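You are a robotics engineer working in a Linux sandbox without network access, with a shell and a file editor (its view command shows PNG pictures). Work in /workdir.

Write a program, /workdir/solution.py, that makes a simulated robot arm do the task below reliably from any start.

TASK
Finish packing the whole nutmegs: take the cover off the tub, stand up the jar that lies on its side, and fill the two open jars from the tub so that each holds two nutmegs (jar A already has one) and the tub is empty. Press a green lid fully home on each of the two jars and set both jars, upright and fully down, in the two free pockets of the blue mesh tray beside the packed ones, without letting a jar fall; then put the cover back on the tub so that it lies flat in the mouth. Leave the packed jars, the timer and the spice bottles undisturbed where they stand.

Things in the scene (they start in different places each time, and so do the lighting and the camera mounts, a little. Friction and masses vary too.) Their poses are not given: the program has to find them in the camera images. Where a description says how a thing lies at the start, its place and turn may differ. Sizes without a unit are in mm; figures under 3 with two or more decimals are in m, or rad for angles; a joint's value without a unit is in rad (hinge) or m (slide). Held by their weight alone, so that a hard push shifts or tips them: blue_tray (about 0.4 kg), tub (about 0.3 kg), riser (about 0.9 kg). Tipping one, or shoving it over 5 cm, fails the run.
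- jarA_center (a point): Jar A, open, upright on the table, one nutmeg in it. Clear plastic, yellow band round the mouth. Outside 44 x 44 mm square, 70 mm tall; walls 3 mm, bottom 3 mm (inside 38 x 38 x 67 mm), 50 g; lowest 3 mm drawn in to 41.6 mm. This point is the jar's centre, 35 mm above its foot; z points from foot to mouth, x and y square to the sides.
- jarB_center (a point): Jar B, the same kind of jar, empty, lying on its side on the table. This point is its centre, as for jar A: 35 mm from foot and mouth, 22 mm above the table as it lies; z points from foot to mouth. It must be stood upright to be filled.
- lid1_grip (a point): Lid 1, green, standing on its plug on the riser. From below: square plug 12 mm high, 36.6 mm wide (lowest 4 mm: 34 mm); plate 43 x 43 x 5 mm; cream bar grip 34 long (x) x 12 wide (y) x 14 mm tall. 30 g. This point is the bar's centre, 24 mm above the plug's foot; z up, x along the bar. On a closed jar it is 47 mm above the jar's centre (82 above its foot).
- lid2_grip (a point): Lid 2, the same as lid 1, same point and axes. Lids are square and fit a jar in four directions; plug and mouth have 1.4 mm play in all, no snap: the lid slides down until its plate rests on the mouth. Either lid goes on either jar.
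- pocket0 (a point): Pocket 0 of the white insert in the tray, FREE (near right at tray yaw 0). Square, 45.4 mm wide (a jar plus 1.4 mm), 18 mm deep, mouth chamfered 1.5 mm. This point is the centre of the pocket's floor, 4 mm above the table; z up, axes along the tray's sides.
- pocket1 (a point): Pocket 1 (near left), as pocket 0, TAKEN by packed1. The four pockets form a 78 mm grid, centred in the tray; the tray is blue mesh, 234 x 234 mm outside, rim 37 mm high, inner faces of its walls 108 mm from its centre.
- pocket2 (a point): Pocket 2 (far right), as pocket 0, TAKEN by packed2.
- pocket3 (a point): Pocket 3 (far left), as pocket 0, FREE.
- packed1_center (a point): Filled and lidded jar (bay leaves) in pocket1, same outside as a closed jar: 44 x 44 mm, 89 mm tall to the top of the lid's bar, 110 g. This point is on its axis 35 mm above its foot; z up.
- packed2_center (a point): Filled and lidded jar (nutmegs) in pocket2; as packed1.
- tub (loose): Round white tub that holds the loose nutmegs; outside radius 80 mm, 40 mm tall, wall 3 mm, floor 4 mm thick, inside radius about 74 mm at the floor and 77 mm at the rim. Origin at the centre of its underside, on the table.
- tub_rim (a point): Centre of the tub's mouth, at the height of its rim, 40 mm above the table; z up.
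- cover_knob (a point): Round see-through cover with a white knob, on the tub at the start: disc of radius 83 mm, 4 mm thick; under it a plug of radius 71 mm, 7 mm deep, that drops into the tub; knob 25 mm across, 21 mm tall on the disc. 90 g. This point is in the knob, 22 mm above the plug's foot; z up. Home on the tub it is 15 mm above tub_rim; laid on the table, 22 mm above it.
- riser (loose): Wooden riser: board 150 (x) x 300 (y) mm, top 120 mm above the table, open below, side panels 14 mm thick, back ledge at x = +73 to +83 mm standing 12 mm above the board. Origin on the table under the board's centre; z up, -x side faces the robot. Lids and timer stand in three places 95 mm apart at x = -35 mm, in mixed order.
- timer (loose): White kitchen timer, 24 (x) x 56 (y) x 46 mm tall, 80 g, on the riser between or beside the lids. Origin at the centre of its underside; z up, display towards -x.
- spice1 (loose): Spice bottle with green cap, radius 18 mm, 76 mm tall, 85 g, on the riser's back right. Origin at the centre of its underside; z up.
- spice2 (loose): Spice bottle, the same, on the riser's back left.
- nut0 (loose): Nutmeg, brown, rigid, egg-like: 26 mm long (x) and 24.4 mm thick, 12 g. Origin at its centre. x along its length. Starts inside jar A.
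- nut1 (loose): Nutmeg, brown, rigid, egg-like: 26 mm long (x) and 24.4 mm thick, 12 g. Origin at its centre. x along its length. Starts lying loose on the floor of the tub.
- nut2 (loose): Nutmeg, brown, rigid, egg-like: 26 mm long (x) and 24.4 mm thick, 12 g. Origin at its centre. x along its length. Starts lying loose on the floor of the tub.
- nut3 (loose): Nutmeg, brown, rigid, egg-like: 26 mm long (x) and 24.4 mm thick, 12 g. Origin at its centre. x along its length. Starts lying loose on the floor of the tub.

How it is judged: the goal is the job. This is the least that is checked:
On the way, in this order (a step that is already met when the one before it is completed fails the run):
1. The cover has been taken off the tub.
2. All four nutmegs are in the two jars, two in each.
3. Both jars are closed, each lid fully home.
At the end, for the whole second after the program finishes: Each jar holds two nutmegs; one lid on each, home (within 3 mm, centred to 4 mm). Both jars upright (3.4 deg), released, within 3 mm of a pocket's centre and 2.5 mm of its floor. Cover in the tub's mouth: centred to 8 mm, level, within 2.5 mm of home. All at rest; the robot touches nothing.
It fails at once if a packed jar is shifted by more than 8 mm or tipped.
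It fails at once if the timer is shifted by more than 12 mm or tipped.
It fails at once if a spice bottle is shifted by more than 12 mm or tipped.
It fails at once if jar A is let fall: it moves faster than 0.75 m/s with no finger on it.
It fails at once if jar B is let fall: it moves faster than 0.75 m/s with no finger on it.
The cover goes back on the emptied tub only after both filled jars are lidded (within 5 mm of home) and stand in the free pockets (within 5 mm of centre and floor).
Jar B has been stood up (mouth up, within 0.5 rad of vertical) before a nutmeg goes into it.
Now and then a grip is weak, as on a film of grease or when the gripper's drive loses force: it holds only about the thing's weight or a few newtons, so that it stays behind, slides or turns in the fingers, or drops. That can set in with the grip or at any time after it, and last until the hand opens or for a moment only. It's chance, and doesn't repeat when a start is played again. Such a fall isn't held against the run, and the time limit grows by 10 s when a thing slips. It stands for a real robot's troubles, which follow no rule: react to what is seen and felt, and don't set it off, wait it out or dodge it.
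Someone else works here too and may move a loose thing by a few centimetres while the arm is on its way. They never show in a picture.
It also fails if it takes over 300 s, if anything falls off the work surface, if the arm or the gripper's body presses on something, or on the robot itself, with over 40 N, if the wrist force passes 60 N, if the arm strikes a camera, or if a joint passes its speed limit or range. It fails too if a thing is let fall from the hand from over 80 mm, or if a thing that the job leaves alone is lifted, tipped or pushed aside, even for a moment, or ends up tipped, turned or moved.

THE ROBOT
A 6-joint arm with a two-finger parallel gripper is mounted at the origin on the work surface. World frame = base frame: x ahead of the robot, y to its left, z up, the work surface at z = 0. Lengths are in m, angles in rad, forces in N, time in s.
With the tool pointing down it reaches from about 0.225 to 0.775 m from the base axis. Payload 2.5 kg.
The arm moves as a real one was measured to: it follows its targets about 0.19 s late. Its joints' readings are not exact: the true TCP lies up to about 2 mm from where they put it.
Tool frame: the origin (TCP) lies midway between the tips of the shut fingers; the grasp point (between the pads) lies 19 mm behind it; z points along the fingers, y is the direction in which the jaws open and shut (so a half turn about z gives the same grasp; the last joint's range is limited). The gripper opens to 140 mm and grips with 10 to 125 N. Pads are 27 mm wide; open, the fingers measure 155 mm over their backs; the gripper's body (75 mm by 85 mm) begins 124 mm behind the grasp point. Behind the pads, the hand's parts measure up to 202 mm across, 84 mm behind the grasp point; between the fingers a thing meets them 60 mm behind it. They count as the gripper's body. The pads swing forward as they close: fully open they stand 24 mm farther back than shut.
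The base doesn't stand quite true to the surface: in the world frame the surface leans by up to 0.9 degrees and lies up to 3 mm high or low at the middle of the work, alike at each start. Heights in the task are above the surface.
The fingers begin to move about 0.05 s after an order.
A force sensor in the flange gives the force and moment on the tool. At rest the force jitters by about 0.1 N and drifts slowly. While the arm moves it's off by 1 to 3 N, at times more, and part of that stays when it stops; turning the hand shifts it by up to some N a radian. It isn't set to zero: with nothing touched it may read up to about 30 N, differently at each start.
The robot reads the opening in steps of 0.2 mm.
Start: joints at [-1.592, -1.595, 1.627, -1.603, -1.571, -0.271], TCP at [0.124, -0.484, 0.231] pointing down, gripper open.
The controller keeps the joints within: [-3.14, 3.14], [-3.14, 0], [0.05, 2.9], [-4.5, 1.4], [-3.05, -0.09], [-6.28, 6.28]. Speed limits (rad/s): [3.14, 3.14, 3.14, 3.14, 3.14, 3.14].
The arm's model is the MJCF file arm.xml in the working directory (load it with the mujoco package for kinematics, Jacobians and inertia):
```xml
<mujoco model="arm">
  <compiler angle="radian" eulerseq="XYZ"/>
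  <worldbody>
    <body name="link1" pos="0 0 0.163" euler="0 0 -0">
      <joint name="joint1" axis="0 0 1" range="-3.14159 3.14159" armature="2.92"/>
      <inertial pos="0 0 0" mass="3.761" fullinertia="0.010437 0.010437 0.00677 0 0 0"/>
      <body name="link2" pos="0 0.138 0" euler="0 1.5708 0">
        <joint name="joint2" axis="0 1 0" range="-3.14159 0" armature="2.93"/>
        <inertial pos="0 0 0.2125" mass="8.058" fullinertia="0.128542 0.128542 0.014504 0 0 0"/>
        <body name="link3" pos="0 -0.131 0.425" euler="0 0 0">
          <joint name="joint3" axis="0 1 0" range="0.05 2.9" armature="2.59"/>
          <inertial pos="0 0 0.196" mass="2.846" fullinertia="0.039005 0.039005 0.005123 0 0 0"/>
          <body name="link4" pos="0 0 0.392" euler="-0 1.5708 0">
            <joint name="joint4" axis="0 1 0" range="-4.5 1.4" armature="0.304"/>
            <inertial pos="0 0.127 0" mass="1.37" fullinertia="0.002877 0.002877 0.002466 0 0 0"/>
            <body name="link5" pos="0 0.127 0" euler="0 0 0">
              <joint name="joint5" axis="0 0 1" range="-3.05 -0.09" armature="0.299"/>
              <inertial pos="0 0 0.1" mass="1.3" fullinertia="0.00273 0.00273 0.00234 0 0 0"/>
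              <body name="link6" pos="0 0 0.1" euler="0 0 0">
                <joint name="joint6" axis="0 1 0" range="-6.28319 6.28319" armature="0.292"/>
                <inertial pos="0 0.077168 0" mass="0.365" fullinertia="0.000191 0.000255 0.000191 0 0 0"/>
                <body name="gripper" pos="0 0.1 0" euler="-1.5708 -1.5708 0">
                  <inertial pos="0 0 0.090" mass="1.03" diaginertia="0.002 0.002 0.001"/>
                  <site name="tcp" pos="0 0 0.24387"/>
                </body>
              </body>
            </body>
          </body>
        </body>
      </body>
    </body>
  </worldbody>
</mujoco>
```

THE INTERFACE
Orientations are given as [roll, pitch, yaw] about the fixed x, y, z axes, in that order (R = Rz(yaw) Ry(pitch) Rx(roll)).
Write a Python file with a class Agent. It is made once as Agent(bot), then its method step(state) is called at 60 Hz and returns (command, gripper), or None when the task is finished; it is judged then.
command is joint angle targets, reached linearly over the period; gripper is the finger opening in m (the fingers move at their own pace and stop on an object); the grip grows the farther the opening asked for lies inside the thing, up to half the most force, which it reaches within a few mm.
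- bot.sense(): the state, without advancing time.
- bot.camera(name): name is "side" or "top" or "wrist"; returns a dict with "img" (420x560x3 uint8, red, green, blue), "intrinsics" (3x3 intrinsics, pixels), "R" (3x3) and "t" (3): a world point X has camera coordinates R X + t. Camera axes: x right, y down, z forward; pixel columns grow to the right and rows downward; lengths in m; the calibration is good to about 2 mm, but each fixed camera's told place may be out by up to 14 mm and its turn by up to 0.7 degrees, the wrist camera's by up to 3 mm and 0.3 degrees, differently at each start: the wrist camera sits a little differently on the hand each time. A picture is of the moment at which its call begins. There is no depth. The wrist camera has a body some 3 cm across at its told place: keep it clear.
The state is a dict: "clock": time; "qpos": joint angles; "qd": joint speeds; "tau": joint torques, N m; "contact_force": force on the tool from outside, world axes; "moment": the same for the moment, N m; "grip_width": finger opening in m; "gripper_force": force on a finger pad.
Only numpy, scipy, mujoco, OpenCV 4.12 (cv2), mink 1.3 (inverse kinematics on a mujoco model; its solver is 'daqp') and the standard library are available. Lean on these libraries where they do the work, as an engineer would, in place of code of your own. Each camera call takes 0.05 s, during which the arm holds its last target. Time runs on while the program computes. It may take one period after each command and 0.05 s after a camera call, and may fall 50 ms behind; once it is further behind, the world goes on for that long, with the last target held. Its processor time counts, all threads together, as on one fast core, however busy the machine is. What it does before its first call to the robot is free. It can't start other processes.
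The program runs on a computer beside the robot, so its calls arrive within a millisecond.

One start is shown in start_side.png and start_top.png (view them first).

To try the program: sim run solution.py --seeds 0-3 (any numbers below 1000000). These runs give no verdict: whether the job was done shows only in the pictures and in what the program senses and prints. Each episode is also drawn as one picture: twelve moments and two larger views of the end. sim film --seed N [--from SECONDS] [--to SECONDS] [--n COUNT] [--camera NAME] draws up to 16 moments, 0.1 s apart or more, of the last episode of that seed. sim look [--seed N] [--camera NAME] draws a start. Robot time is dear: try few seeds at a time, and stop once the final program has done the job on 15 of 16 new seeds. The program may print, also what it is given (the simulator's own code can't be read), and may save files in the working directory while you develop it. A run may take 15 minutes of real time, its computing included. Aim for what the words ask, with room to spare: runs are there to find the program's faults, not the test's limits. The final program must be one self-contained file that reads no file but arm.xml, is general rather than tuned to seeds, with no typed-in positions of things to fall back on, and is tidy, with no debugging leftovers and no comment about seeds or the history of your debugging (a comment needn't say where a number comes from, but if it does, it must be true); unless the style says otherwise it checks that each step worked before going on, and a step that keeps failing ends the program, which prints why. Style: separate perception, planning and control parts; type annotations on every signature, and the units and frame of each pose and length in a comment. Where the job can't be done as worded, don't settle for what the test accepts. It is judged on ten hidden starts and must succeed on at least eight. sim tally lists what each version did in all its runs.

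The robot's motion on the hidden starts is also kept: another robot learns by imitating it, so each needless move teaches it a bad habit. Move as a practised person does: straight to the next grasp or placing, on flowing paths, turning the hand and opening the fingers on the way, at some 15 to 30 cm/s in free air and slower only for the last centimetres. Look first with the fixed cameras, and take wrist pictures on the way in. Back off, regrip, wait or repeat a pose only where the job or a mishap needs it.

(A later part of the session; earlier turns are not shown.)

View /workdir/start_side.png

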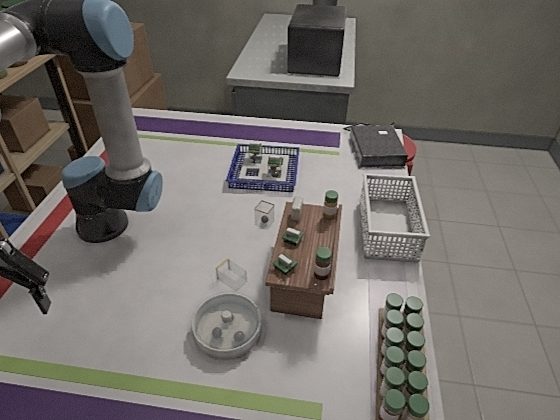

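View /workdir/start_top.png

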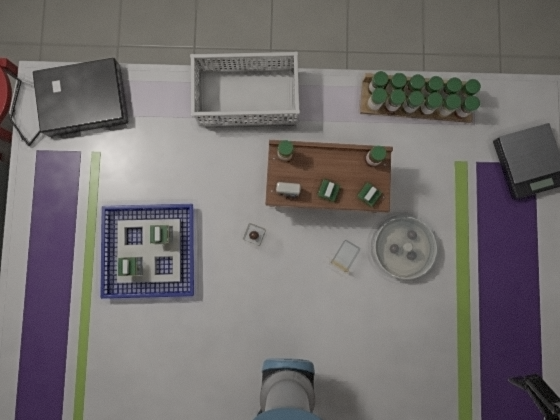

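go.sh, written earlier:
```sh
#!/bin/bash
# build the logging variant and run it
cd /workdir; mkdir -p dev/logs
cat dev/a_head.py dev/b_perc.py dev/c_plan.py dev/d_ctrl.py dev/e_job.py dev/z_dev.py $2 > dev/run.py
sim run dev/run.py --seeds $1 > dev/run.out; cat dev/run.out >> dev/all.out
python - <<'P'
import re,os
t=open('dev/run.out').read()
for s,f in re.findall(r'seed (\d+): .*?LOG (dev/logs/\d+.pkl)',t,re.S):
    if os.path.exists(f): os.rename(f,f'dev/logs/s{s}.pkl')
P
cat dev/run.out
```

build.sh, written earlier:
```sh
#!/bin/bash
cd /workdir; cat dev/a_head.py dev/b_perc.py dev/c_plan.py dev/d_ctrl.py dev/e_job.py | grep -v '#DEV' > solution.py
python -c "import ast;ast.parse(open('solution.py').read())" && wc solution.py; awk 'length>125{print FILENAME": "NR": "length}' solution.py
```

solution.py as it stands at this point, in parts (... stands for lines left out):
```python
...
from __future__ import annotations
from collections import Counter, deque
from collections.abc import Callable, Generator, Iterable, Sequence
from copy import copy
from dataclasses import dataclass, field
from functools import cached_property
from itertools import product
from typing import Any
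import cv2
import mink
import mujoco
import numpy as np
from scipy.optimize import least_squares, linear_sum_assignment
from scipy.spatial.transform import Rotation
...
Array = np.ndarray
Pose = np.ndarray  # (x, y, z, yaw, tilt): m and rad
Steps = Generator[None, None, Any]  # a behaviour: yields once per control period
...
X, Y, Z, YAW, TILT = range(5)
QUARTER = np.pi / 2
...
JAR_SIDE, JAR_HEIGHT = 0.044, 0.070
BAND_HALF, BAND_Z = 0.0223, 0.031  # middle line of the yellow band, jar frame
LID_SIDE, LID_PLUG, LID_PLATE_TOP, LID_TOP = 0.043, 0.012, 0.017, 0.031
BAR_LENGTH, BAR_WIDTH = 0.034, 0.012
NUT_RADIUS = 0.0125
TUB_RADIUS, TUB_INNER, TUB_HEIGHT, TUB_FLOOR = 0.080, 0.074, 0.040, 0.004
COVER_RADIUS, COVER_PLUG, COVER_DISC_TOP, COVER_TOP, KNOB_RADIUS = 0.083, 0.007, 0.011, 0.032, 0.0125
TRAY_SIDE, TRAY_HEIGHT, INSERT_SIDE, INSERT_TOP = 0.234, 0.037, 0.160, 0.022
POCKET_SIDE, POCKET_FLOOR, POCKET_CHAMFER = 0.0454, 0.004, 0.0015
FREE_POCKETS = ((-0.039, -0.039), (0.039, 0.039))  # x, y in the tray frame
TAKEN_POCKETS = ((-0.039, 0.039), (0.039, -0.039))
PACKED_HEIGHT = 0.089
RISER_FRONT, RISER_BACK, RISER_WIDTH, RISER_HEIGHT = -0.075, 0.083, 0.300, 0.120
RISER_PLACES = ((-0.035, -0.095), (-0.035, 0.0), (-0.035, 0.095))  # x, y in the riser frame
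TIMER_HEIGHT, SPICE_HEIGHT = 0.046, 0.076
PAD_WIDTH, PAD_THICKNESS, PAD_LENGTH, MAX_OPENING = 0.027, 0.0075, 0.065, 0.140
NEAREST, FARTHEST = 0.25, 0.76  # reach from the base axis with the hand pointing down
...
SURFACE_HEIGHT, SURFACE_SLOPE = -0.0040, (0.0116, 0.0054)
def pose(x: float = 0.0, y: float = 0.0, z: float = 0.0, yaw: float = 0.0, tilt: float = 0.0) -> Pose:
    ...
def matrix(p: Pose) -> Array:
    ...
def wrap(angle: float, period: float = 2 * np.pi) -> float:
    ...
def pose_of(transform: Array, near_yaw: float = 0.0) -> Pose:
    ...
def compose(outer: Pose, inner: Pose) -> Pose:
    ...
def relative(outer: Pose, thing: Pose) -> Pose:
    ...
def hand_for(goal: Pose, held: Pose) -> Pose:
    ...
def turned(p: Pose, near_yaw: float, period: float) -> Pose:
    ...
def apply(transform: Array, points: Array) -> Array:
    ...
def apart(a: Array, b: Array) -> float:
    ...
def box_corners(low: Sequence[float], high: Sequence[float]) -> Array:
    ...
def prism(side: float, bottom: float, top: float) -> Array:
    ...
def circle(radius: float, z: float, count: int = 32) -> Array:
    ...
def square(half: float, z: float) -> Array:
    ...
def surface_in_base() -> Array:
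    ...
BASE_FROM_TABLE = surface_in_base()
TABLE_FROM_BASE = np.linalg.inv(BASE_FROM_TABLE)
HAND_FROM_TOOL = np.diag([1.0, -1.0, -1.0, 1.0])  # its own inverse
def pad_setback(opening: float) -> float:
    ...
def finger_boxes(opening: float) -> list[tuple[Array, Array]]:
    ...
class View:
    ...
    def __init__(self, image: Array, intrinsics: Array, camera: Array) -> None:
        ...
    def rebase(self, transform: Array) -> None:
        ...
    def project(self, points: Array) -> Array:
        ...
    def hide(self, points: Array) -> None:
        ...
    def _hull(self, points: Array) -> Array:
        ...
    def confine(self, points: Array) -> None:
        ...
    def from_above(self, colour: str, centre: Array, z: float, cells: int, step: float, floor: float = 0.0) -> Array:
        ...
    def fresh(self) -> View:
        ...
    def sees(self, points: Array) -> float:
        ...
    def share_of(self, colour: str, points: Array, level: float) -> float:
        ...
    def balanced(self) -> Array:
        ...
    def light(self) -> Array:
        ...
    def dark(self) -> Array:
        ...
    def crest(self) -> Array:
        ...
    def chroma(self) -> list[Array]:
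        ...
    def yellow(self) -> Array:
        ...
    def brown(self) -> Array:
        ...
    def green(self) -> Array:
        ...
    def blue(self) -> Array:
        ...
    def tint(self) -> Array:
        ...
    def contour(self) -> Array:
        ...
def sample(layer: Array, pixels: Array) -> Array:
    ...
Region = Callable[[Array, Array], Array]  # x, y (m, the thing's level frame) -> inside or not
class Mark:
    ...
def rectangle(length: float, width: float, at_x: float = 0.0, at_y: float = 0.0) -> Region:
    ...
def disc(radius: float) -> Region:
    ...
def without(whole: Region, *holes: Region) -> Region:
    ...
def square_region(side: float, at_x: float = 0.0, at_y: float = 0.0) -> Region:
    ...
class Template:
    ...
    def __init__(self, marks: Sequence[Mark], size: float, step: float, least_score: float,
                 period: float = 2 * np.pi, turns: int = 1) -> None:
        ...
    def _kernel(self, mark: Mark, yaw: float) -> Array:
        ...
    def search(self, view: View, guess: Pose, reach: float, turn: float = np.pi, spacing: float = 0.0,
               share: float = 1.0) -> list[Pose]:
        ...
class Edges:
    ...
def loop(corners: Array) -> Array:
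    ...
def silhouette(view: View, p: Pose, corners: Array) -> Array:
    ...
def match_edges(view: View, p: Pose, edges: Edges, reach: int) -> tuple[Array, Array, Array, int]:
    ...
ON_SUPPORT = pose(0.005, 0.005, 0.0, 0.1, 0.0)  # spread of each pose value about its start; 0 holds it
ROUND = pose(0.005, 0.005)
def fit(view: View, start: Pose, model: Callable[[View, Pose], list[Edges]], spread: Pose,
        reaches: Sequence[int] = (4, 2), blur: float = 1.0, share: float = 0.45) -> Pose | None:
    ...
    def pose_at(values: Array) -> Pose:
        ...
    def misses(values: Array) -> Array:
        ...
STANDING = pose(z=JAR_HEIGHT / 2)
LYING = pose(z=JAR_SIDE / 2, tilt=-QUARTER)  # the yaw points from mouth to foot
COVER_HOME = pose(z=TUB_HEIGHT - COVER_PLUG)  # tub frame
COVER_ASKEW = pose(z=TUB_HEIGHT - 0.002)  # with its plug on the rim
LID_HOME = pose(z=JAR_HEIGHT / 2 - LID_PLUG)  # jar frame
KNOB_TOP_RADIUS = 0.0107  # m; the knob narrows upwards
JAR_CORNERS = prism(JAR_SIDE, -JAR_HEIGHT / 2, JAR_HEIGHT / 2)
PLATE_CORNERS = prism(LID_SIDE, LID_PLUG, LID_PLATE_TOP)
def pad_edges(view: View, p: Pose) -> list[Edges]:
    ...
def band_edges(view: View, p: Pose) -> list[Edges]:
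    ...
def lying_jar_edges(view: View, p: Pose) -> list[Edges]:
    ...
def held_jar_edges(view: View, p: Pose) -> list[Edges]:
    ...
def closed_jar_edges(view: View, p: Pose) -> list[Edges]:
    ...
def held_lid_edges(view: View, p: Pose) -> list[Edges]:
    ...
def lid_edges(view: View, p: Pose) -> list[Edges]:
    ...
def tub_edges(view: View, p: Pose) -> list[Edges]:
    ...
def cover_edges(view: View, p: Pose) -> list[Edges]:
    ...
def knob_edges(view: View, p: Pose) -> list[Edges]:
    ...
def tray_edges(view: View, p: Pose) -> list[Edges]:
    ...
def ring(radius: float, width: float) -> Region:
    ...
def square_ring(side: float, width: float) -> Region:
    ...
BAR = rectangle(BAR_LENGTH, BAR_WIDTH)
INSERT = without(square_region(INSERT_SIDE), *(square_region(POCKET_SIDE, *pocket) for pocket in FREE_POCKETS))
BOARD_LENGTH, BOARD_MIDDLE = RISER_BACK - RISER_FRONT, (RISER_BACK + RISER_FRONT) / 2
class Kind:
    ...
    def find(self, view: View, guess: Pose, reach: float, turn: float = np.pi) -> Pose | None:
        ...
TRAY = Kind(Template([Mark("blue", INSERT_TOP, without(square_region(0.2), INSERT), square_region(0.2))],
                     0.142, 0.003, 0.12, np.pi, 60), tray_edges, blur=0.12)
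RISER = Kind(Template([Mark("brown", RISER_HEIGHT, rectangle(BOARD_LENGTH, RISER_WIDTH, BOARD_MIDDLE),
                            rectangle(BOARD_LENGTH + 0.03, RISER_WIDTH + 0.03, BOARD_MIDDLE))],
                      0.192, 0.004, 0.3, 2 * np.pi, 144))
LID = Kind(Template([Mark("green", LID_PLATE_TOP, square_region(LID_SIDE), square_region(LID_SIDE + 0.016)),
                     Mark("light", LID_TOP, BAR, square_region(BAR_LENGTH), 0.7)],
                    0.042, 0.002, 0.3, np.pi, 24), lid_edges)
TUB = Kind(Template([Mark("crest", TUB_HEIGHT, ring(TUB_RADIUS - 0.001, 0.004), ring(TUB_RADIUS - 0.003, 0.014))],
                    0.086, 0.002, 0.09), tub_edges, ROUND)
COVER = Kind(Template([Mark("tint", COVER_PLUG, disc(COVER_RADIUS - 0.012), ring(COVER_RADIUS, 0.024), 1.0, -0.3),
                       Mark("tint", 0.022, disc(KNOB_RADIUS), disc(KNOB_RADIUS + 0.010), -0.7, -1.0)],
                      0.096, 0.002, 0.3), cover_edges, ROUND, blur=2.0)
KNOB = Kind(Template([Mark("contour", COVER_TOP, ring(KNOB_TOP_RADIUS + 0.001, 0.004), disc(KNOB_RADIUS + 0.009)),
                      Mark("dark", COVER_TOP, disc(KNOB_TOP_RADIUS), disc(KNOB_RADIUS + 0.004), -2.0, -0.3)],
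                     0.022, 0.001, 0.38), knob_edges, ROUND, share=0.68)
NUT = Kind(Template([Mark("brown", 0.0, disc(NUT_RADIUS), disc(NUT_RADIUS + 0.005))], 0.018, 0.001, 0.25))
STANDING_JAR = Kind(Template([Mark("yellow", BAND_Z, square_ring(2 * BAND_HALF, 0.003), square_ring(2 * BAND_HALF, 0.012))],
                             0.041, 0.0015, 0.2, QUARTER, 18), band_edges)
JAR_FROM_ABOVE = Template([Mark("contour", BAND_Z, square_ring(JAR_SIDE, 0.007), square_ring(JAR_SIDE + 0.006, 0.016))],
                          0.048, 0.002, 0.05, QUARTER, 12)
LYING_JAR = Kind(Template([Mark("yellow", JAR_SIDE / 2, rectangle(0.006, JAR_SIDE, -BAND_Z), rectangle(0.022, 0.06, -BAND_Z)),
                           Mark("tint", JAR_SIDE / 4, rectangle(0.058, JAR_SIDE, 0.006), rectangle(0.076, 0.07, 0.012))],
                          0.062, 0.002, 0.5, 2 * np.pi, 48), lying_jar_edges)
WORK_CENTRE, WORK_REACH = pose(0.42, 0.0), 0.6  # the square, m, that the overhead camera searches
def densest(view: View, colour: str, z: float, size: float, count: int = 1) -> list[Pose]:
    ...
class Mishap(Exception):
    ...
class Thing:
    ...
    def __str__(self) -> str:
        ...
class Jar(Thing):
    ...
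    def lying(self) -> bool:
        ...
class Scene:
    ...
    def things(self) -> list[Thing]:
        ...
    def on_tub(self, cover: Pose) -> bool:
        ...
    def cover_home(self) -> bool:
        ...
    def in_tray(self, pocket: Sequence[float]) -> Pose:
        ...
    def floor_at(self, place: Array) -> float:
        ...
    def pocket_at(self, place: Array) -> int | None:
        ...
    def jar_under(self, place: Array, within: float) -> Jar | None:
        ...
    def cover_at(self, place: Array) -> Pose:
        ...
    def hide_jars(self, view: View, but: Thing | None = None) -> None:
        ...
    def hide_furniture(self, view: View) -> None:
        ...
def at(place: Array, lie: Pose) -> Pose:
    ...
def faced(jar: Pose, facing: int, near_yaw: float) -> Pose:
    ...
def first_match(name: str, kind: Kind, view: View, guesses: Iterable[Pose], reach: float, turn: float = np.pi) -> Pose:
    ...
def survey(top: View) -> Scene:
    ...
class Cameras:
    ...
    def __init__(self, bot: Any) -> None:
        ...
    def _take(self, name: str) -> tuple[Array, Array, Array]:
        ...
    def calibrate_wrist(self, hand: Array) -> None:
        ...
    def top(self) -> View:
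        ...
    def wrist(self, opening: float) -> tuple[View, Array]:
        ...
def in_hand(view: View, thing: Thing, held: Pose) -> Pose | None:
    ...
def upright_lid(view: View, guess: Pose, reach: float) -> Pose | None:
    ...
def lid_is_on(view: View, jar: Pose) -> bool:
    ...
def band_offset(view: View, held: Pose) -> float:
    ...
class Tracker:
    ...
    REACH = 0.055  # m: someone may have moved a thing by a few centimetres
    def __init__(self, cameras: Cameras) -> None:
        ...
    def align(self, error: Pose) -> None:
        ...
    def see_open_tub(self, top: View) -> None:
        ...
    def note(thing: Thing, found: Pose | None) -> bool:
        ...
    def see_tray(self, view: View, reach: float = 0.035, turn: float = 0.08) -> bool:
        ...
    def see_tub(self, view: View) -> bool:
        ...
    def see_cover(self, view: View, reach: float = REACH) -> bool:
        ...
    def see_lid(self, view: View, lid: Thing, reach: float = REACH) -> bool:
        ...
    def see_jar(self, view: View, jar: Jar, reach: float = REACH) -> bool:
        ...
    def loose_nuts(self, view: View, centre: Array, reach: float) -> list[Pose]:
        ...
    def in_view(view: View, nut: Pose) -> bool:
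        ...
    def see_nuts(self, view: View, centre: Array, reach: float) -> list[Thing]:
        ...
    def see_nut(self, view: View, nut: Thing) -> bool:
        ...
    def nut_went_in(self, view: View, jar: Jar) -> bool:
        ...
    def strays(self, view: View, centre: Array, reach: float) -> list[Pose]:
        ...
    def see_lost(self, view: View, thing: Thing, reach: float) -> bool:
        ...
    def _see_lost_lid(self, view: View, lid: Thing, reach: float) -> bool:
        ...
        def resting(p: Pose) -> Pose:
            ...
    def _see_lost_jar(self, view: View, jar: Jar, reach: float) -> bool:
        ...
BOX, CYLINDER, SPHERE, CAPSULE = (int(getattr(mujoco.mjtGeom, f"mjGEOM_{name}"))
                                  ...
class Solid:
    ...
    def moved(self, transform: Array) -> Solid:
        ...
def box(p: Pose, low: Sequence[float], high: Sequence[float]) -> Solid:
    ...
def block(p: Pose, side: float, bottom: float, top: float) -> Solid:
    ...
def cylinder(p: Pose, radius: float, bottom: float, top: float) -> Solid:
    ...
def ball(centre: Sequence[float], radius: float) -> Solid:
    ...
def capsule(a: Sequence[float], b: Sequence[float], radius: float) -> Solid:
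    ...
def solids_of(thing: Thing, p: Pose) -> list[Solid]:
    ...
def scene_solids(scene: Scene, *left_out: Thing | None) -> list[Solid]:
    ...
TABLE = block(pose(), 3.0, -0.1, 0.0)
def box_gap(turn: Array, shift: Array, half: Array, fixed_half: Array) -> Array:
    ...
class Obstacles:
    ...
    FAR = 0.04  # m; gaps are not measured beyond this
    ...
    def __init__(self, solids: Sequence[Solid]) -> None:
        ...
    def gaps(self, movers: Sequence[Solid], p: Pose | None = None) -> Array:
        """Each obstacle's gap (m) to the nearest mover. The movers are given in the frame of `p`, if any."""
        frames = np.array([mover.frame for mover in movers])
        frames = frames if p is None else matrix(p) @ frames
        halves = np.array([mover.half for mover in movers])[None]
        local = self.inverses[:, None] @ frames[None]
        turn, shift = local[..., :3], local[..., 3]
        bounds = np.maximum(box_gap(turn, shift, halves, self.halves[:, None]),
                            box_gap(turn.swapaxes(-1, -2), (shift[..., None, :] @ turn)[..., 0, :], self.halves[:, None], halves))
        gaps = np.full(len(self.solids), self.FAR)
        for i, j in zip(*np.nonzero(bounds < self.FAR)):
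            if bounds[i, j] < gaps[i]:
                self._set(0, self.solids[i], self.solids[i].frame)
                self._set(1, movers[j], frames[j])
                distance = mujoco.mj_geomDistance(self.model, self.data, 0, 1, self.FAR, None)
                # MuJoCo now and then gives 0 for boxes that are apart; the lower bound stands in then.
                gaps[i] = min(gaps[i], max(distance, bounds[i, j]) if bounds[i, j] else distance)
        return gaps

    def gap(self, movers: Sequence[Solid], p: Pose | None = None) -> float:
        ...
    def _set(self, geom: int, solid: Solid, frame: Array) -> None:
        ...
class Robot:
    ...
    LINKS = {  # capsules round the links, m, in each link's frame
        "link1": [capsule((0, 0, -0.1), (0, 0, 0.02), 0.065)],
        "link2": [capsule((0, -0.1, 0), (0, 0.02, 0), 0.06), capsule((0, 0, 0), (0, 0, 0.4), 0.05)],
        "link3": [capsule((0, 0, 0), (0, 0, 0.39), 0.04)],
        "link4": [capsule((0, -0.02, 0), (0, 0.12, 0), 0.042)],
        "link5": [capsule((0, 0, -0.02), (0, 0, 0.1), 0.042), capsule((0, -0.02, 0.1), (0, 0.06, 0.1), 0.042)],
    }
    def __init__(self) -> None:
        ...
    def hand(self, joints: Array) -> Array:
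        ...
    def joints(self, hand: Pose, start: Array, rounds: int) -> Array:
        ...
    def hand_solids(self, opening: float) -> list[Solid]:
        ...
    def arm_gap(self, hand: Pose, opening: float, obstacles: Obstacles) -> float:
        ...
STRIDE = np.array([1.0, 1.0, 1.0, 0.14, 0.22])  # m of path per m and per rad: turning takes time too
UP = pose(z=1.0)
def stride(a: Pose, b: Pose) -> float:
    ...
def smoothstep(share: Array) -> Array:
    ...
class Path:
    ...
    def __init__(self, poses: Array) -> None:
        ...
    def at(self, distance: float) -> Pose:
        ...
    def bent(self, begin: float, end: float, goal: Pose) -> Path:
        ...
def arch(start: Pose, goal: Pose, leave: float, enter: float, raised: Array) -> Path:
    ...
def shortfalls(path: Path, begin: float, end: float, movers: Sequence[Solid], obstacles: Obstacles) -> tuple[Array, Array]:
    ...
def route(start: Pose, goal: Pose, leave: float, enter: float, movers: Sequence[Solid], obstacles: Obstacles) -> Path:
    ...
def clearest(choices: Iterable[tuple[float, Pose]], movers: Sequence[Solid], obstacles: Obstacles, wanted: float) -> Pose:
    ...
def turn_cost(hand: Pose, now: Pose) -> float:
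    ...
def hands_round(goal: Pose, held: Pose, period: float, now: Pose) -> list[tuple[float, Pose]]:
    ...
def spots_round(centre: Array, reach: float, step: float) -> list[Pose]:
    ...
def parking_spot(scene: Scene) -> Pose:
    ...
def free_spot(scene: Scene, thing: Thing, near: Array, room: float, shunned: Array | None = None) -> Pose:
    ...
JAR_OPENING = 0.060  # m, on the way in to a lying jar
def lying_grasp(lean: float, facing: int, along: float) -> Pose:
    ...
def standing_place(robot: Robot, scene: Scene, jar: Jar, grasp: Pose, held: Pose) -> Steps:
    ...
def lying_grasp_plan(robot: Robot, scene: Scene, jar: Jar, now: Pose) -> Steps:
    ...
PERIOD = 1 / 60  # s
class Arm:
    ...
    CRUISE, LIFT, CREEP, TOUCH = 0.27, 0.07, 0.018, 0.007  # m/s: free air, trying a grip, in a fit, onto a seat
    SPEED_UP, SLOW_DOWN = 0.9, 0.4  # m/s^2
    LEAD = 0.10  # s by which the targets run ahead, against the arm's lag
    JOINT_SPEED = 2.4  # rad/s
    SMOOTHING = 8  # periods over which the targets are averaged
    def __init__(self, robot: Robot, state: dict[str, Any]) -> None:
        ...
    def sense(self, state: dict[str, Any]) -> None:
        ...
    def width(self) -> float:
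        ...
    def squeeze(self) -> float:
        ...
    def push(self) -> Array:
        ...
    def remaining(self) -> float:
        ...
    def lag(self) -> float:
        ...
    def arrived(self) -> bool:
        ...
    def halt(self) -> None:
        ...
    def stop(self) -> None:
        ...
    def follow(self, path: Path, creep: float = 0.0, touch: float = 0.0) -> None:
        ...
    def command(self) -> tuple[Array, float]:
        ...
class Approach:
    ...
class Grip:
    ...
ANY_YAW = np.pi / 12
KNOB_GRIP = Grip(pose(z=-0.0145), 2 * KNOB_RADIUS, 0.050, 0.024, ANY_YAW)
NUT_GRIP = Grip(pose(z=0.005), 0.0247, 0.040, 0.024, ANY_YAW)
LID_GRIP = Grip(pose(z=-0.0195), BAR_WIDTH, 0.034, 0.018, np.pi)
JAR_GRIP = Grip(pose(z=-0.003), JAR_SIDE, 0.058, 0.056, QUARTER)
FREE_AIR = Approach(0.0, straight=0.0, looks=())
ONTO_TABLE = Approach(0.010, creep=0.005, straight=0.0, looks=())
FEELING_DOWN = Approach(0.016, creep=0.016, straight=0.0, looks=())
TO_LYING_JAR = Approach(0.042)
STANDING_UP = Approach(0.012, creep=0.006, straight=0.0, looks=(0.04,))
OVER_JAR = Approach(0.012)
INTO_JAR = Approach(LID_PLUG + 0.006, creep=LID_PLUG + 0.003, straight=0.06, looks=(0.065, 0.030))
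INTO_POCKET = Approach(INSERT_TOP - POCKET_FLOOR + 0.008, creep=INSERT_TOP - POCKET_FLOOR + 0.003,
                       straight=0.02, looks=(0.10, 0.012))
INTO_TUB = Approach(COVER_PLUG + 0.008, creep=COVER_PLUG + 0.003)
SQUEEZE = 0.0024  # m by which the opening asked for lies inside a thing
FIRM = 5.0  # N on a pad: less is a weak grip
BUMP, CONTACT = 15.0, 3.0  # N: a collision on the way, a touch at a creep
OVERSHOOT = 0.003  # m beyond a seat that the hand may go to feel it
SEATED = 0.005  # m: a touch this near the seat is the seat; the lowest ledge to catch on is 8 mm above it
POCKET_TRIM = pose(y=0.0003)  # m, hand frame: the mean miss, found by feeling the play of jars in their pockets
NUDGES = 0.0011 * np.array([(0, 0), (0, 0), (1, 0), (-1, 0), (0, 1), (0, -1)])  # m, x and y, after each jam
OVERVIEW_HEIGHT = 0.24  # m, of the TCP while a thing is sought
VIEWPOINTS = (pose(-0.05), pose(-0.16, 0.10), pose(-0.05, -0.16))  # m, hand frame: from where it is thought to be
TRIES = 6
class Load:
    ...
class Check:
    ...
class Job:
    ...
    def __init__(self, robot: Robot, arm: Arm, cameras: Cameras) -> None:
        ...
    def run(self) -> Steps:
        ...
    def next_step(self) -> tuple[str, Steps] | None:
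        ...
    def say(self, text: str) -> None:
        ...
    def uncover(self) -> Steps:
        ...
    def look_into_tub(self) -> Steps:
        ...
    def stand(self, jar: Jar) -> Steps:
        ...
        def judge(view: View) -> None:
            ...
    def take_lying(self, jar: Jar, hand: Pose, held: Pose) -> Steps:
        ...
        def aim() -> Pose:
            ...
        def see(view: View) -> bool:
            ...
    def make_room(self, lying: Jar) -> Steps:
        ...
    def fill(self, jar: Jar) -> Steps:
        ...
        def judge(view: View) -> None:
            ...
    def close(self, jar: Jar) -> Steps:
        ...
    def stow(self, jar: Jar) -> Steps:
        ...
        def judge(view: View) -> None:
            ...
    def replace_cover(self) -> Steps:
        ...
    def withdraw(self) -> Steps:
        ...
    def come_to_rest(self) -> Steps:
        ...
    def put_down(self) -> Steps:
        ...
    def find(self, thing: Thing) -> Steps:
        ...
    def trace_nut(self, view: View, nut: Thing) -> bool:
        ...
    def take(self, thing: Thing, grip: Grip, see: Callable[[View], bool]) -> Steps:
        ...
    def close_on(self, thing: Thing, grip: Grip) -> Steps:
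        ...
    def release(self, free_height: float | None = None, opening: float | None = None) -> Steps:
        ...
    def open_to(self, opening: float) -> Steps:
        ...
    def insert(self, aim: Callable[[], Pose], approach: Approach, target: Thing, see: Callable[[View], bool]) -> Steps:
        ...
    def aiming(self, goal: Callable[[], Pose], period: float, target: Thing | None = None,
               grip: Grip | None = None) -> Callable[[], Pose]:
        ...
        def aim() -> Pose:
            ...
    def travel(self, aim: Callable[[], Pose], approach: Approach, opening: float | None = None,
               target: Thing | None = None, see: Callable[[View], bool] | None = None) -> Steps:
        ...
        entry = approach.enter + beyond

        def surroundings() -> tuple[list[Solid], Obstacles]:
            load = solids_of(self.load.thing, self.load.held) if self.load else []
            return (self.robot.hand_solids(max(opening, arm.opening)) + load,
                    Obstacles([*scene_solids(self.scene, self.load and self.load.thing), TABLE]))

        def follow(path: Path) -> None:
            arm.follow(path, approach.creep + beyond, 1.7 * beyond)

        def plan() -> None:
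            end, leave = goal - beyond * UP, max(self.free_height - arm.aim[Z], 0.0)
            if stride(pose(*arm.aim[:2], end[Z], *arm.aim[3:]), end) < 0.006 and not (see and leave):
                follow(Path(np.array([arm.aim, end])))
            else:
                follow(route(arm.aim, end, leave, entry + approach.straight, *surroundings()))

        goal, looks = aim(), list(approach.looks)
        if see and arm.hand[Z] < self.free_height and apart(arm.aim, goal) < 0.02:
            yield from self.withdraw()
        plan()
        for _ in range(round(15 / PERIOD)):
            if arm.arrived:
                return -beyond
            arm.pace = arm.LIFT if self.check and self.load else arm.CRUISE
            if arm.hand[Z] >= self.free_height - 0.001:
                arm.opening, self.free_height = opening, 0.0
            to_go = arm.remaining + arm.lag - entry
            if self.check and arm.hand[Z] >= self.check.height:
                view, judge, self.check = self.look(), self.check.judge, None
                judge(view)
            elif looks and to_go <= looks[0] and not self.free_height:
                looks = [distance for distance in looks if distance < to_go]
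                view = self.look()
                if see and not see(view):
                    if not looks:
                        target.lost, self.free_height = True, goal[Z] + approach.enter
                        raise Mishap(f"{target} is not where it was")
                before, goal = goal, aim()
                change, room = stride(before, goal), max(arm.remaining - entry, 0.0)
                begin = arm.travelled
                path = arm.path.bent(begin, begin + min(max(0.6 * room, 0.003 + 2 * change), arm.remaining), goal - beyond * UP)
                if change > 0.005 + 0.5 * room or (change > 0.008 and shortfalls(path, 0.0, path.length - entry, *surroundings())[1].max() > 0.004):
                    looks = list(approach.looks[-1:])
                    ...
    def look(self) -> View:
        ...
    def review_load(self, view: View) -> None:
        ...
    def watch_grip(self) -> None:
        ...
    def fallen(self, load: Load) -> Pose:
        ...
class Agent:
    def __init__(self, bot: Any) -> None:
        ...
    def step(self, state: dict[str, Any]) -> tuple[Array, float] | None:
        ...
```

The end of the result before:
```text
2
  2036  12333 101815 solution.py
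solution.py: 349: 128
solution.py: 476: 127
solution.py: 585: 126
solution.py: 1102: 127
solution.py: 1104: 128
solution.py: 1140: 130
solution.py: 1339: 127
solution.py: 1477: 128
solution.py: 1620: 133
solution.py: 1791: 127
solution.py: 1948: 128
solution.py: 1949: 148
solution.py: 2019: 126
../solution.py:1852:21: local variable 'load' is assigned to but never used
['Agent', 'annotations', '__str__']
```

```bash
cd /workdir; awk 'length>122{print NR": "$0}' solution.py; sed -n 1836,1858p solution.py
```

```text
349:         tried = np.flatnonzero(np.abs(wrap(self.yaws - guess[YAW], self.period)) <= max(turn, self.period / len(self.yaws) / 2))
476:     band, body = loop(square(BAND_HALF, BAND_Z)), silhouette(view, p, prism(JAR_SIDE, -JAR_HEIGHT / 2 + 0.002, JAR_HEIGHT / 2))
581: STANDING_JAR = Kind(Template([Mark("yellow", BAND_Z, square_ring(2 * BAND_HALF, 0.003), square_ring(2 * BAND_HALF, 0.012))],
585: LYING_JAR = Kind(Template([Mark("yellow", JAR_SIDE / 2, rectangle(0.006, JAR_SIDE, -BAND_Z), rectangle(0.022, 0.06, -BAND_Z)),
676:         return next((jar for jar in self.jars if not jar.closed and not jar.lying and apart(place, jar.pose) < within), None)
968:         return [p for p in self.loose_nuts(view, centre, reach) if all(apart(p, nut.pose) > 0.02 for nut in self.scene.nuts)]
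995:         if jar and (found := upright_lid(view, jar.pose + LID_HOME, 0.004)) is not None and apart(found, jar.pose) < 0.0014:
1102:             return [*(box(p + pose(yaw=k * QUARTER), (edge - 0.009, -edge, 0.0), (edge, edge, TRAY_HEIGHT)) for k in range(4)),
1104:                     *(block(compose(p, pose(*pocket, POCKET_FLOOR)), JAR_SIDE, 0.0, PACKED_HEIGHT) for pocket in TAKEN_POCKETS)]
1140:                             box_gap(turn.swapaxes(-1, -2), (shift[..., None, :] @ turn)[..., 0, :], self.halves[:, None], halves))
1209:         gripper, wrist = [solid.moved(matrix(hand)) for solid in self.hand_solids(opening)], links["link4"] + links["link5"]
1270: def shortfalls(path: Path, begin: float, end: float, movers: Sequence[Solid], obstacles: Obstacles) -> tuple[Array, Array]:
1339:     costs = [apart(spot, scene.tub.pose) + max(0.0, 0.33 - min(apart(spot, jar.pose) for jar in scene.jars)) for spot in spots]
1477:         limit = min(np.sqrt(speed ** 2 + 2 * self.SLOW_DOWN * max(self.remaining - length, 0.0)) for length, speed in stretches)
1620:         jar = min((jar for jar in scene.jars if jar.pocket is None), key=lambda jar: (not jar.closed, jar.nuts, jar.name == "jar A"))
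1723:         yield from self.insert(lambda: hand_for(at(jar.pose, STANDING) + LID_HOME + pose(yaw=grasp()[YAW]), self.load.held),
1791:                 lie = STANDING if abs(load.held[TILT]) < 1.0 else pose(z=JAR_SIDE / 2, tilt=np.sign(load.held[TILT]) * QUARTER)
1948:                 path = arm.path.bent(begin, begin + min(max(0.6 * room, 0.003 + 2 * change), arm.remaining), goal - beyond * UP)
1949:                 if change > 0.005 + 0.5 * room or (change > 0.008 and shortfalls(path, 0.0, path.length - entry, *surroundings())[1].max() > 0.004):
2019:         return pose(*below[:2], load.thing.pose[Z] if isinstance(load.thing, Jar) else self.scene.floor_at(below), below[YAW])
    def close_on(self, thing: Thing, grip: Grip) -> Steps:
        """Closes the fingers, feels that they hold the thing and notes how it sits in them."""
        arm = self.arm
        arm.opening = grip.width - SQUEEZE
        self.free_height = arm.hand[Z] + grip.enter
        widths: deque[float] = deque(maxlen=3)
        for _ in range(24):
            yield
            widths.append(arm.width)
            if arm.squeeze > FIRM and np.ptp(widths) < 0.0003 and abs(arm.width - grip.width) < 0.004:
                break
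        else:
            yield from self.open_to(grip.opening)
            thing.lost = True
            raise Mishap(f"the fingers have no firm hold of {thing}")
        seen = relative(arm.hand, pose(*thing.pose[:3], arm.hand[YAW]))
        self.load = load = Load(thing, grip, pose(seen[X], 0.0, seen[Z], 0.0, grip.held[TILT]), arm.hand)
        self.free_height = arm.hand[Z] + min(grip.enter, 0.02)
        if grip is JAR_GRIP:  # a jar can stay behind between the pads without their feeling it
            self.check = Check(arm.hand[Z] + 0.009, lambda view: None)

    def release(self, free_height: float | None = None, opening: float | None = None) -> Steps:
        """Lets the load go. The TCP is then to rise to `free_height` (m) before it moves off."""
```

```bash
cd /workdir/dev; python - <<'E'
def sub(f,pairs):
    s=open(f).read()
    for a,b in pairs:
        assert s.count(a)==1,(f,a,s.count(a))
        s=s.replace(a,b)
    open(f,'w').write(s)
sub('b_perc.py',[
('''        tried = np.flatnonzero(np.abs(wrap(self.yaws - guess[YAW], self.period)) <= max(turn, self.period / len(self.yaws) / 2))
''','''        turn = max(turn, self.period / len(self.yaws) / 2)
        tried = np.flatnonzero(np.abs(wrap(self.yaws - guess[YAW], self.period)) <= turn)
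'''),
('''    band, body = loop(square(BAND_HALF, BAND_Z)), silhouette(view, p, prism(JAR_SIDE, -JAR_HEIGHT / 2 + 0.002, JAR_HEIGHT / 2))
''','''    band = loop(square(BAND_HALF, BAND_Z))
    body = silhouette(view, p, prism(JAR_SIDE, -JAR_HEIGHT / 2 + 0.002, JAR_HEIGHT / 2))
'''),
('''Mark("yellow", BAND_Z, square_ring(2 * BAND_HALF, 0.003), square_ring(2 * BAND_HALF, 0.012))],''',
'''Mark("yellow", BAND_Z, square_ring(2 * BAND_HALF, 0.003),
                                   square_ring(2 * BAND_HALF, 0.012))],'''),
('''rectangle(0.006, JAR_SIDE, -BAND_Z), rectangle(0.022, 0.06, -BAND_Z)),''','''rectangle(0.006, JAR_SIDE, -BAND_Z),
                                rectangle(0.022, 0.06, -BAND_Z)),'''),
('''        return next((jar for jar in self.jars if not jar.closed and not jar.lying and apart(place, jar.pose) < within), None)
''','''        return next((jar for jar in self.jars
                     if not jar.closed and not jar.lying and apart(place, jar.pose) < within), None)
'''),
('''        return [p for p in self.loose_nuts(view, centre, reach) if all(''','''        return [p for p in self.loose_nuts(view, centre, reach)
                if all('''),
('''        if jar and (found := upright_lid(view, jar.pose + LID_HOME, 0.004)) is not None and apart(found, jar.pose) < 0.0014:
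''','''        found = upright_lid(view, jar.pose + LID_HOME, 0.004) if jar else None
        if found is not None and apart(found, jar.pose) < 0.0014:  # it has dropped home
'''),
])
sub('c_plan.py',[
('''            return [*(box(p + pose(yaw=k * QUARTER), (edge - 0.009, -edge, 0.0), (edge, edge, TRAY_HEIGHT)) for k in range(4)),
                    block(p, INSERT_SIDE, 0.0, INSERT_TOP),
                    *(block(compose(p, pose(*pocket, POCKET_FLOOR)), JAR_SIDE, 0.0, PACKED_HEIGHT) for pocket in TAKEN_POCKETS)]
''','''            walls = [box(p + pose(yaw=k * QUARTER), (edge - 0.009, -edge, 0.0), (edge, edge, TRAY_HEIGHT))
                     for k in range(4)]
            packed = [block(compose(p, pose(*pocket, POCKET_FLOOR)), JAR_SIDE, 0.0, PACKED_HEIGHT)
                      for pocket in TAKEN_POCKETS]
            return [*walls, block(p, INSERT_SIDE, 0.0, INSERT_TOP), *packed]
'''),
('''        bounds = np.maximum(box_gap(turn, shift, halves, self.halves[:, None]),
                            box_gap(turn.swapaxes(-1, -2), (shift[..., None, :] @ turn)[..., 0, :], self.halves[:, None], halves))
''','''        back_turn, back_shift = turn.swapaxes(-1, -2), (shift[..., None, :] @ turn)[..., 0, :]
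        bounds = np.maximum(box_gap(turn, shift, halves, self.halves[:, None]),
                            box_gap(back_turn, back_shift, self.halves[:, None], halves))
'''),
('''        gripper, wrist = [solid.moved(matrix(hand)) for solid in self.hand_solids(opening)], links["link4"] + links["link5"]
''','''        gripper = [solid.moved(matrix(hand)) for solid in self.hand_solids(opening)]
        wrist = links["link4"] + links["link5"]
'''),
('''movers: Sequence[Solid], obstacles: Obstacles) -> tuple[Array, Array]:''','''movers: Sequence[Solid],
               obstacles: Obstacles) -> tuple[Array, Array]:'''),
('''for jar in scene.jars)) for spot in spots]''','''for jar in scene.jars))
             for spot in spots]'''),
])
sub('d_ctrl.py',[('''0.0)) for length, speed in stretches)''','''0.0))
                    for length, speed in stretches)''')])
sub('e_job.py',[
('''        jar = min((jar for jar in scene.jars if jar.pocket is None), key=lambda jar: (not jar.closed, jar.nuts, jar.name == "jar A"))
''','''        jar = min((jar for jar in reversed(scene.jars) if jar.pocket is None), key=lambda jar: not jar.closed)
'''),
('''        yield from self.insert(lambda: hand_for(at(jar.pose, STANDING) + LID_HOME + pose(yaw=grasp()[YAW]), self.load.held),
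''','''        home = STANDING + LID_HOME
        yield from self.insert(lambda: hand_for(at(jar.pose, home) + pose(yaw=grasp()[YAW]), self.load.held),
'''),
('''                lie = STANDING if abs(load.held[TILT]) < 1.0 else pose(z=JAR_SIDE / 2, tilt=np.sign(load.held[TILT]) * QUARTER)
''','''                lying = pose(z=JAR_SIDE / 2, tilt=np.sign(load.held[TILT]) * QUARTER)
                lie = STANDING if abs(load.held[TILT]) < 1.0 else lying
'''),
('''                begin = arm.travelled
                path = arm.path.bent(begin, begin + min(max(0.6 * room, 0.003 + 2 * change), arm.remaining), goal - beyond * UP)
                if change > 0.005 + 0.5 * room or (change > 0.008 and shortfalls(path, 0.0, path.length - entry, *surroundings())[1].max() > 0.004):
''','''                easing = min(max(0.6 * room, 0.003 + 2 * change), arm.remaining)
                path = arm.path.bent(arm.travelled, arm.travelled + easing, goal - beyond * UP)
                if change > 0.005 + 0.5 * room or (change > 0.008 and blocked(path)):
'''),
('''        def follow(path: Path) -> None:
''','''        def blocked(path: Path) -> bool:
            return shortfalls(path, 0.0, path.length - entry, *surroundings())[1].max() > 0.004

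        def follow(path: Path) -> None:
'''),
('''        return pose(*below[:2], load.thing.pose[Z] if isinstance(load.thing, Jar) else self.scene.floor_at(below), below[YAW])
''','''        height = load.thing.pose[Z] if isinstance(load.thing, Jar) else self.scene.floor_at(below)
        return pose(*below[:2], height, below[YAW])
'''),
("self.load = load = Load(","self.load = Load("),
("        if grip is JAR_GRIP:  # a jar can stay behind between the pads without their feeling it","        if grip is JAR_GRIP:  # a jar can stay behind between the pads unfelt, and every look checks on the load"),
])
E
./build.sh; cd ..; python -m pyflakes solution.py; cd dev; ./go.sh 19,21,100,101 | grep -v -e "look [0-9]* \[" -e grip\ [0-9] -e brown -e band
```

```text
  2056  12370 102299 solution.py
seed 19: ran (11.8 s, 0.15 s of it while the program computed)
  peaks (forces smoothed over 0.04 s; joint_speed as a share of its limit): {'wrist_N': 6.49, 'joint_speed': 0.52}
  printed:
    LOG dev/logs/76527373.pkl
       0.0 s  take the cover off
       touch [-0.   0.   0.2 -0.   0.1]
       4.8 s  look into the tub
       4.9 s  stand jar B up
       look 111 False
       replan
       9.1 s    the grip on jar B has gone weak
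       9.4 s  put jar B down
       9.4 s    there is no clear way
       9.6 s  put jar B down
       9.6 s    there is no clear way
       9.8 s  put jar B down
       9.8 s    there is no clear way
       9.9 s  put jar B down
       9.9 s    there is no clear way
      10.1 s  put jar B down
      10.1 s    there is no clear way
      10.3 s  put jar B down
      10.3 s    there is no clear way
      10.5 s  giving up: could not put jar B down in 6 tries, the last because there is no clear way
seed 21: ran (58.78 s, 0.15 s of it while the program computed)
  peaks (forces smoothed over 0.04 s; joint_speed as a share of its limit): {'wrist_N': 10.6, 'joint_speed': 0.49}
  printed:
    LOG dev/logs/74051894.pkl
       0.0 s  take the cover off
       touch [0.  0.  0.1 0.  0. ]
       4.8 s  look into the tub
       4.8 s  stand jar B up
       4.8 s    jar A is in the way
       touch [-0.   0.   0.1  0.1  0.2]
       9.7 s  stand jar B up
       touch [-0.   0.  -1.1  0.   0. ]
      14.8 s  put a nutmeg into jar B
      19.1 s  put a nutmeg into jar A
      24.0 s  put a nutmeg into jar B
      29.0 s  close jar B
       touch [-0.  0. -0.  0.  0.]
      34.1 s  set jar B in the tray
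       touch [-0.1 -0.   0.8 -0.   0.3]
      39.3 s  close jar A
       touch [ 0.  -0.   0.2  0.1 -0.2]
      46.3 s  set jar A in the tray
       touch [-0.  -0.1  0.5 -0.   0.2]
      50.3 s  put the cover back
       touch [-0.   0.1 -0.2  0.   0.1]
      56.8 s  withdraw
      57.5 s  done
seed 100: ran (37.13 s, 0.17 s of it while the program computed)
  peaks (forces smoothed over 0.04 s; joint_speed as a share of its limit): {'wrist_N': 12.76, 'joint_speed': 0.38}
  printed:
    LOG dev/logs/76816939.pkl
       0.0 s  take the cover off
       look 113 False
       replan
       5.5 s  look into the tub
       5.6 s  stand jar B up
       in hand [ 0.0071  0.      0.0188  0.     -0.9996] [ 0.0045  0.      0.0088  0.     -1.0996]
      10.6 s    jar B has slid in the fingers
       replan
       touch [-0.1 -0.2  4.  -0.1  0.6]
      11.3 s  put a nutmeg into jar B
       look 113 False
      15.9 s  put a nutmeg into jar A
       look 114 False
      20.0 s  put a nutmeg into jar B
      24.5 s  close jar B
       in hand [-0.      0.     -0.0153  0.      0.    ] [-0.      0.     -0.0193  0.      0.    ]
      27.8 s    the lid has slid in the fingers
       touch [-0.1 -0.  15.5 -0.5  0. ]
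      28.4 s    the lid caught 15 mm above its seat
      28.6 s  close jar B
       look 4 False
      28.9 s    jar B is not where it was
      29.1 s  find jar B
      30.3 s  close jar B
       touch [ 0.  -0.  11.8 -0.2 -0. ]
      31.7 s    the lid caught 12 mm above its seat
      32.0 s  close jar B
       look 4 False
      32.3 s    jar B is not where it was
      32.5 s  find jar B
      33.7 s  close jar B
       touch [ 0.   0.  11.8 -0.   0. ]
      35.2 s    the lid caught 12 mm above its seat
      35.3 s  close jar B
       look 4 False
      35.6 s    jar B is not where it was
      35.8 s  giving up: could not close jar B in 6 tries, the last because jar B is not where it was
seed 101: ran (54.33 s, 0.17 s of it while the program computed)
  peaks (forces smoothed over 0.04 s; joint_speed as a share of its limit): {'wrist_N': 17.1, 'joint_speed': 0.58}
  printed:
    LOG dev/logs/81363474.pkl
       0.0 s  take the cover off
       touch [0.  0.  0.1 0.  0.1]
       5.0 s  look into the tub
       5.1 s  stand jar B up
       in hand [ 0.0098  0.      0.0209  0.     -0.9338] [ 0.0045  0.      0.0089  0.     -1.0996]
      10.2 s    jar B has moved in the fingers
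      10.6 s  stand jar B up
       touch [ 0.4 -0.2  6.3  0.2 -0.3]
      11.6 s  put a nutmeg into jar B
       look 114 False
      16.5 s  put a nutmeg into jar A
       look 115 False
      21.0 s  put a nutmeg into jar B
       look 113 False
      25.5 s  close jar B
       touch [-0.  -0.  -0.  -0.   0.1]
      30.6 s  set jar B in the tray
       touch [-0.1 -0.   0.5 -0.1  0.3]
      35.3 s  close jar A
       touch [-0.   0.  -0.1 -0.   0.1]
      41.4 s  set jar A in the tray
       touch [-0.1 -0.   0.4 -0.   0.3]
      45.9 s  put the cover back
       touch [-0.1  0.1 -0.3  0.1  0.2]
      52.3 s  withdraw
      53.0 s  done
seed 19 drawn, picture: /workdir/pics/film_48_19.png
seed 21 drawn, picture: /workdir/pics/film_48_21.png
seed 100 drawn, picture: /workdir/pics/film_48_100.png
seed 101 drawn, picture: /workdir/pics/film_48_101.png
4 run
```

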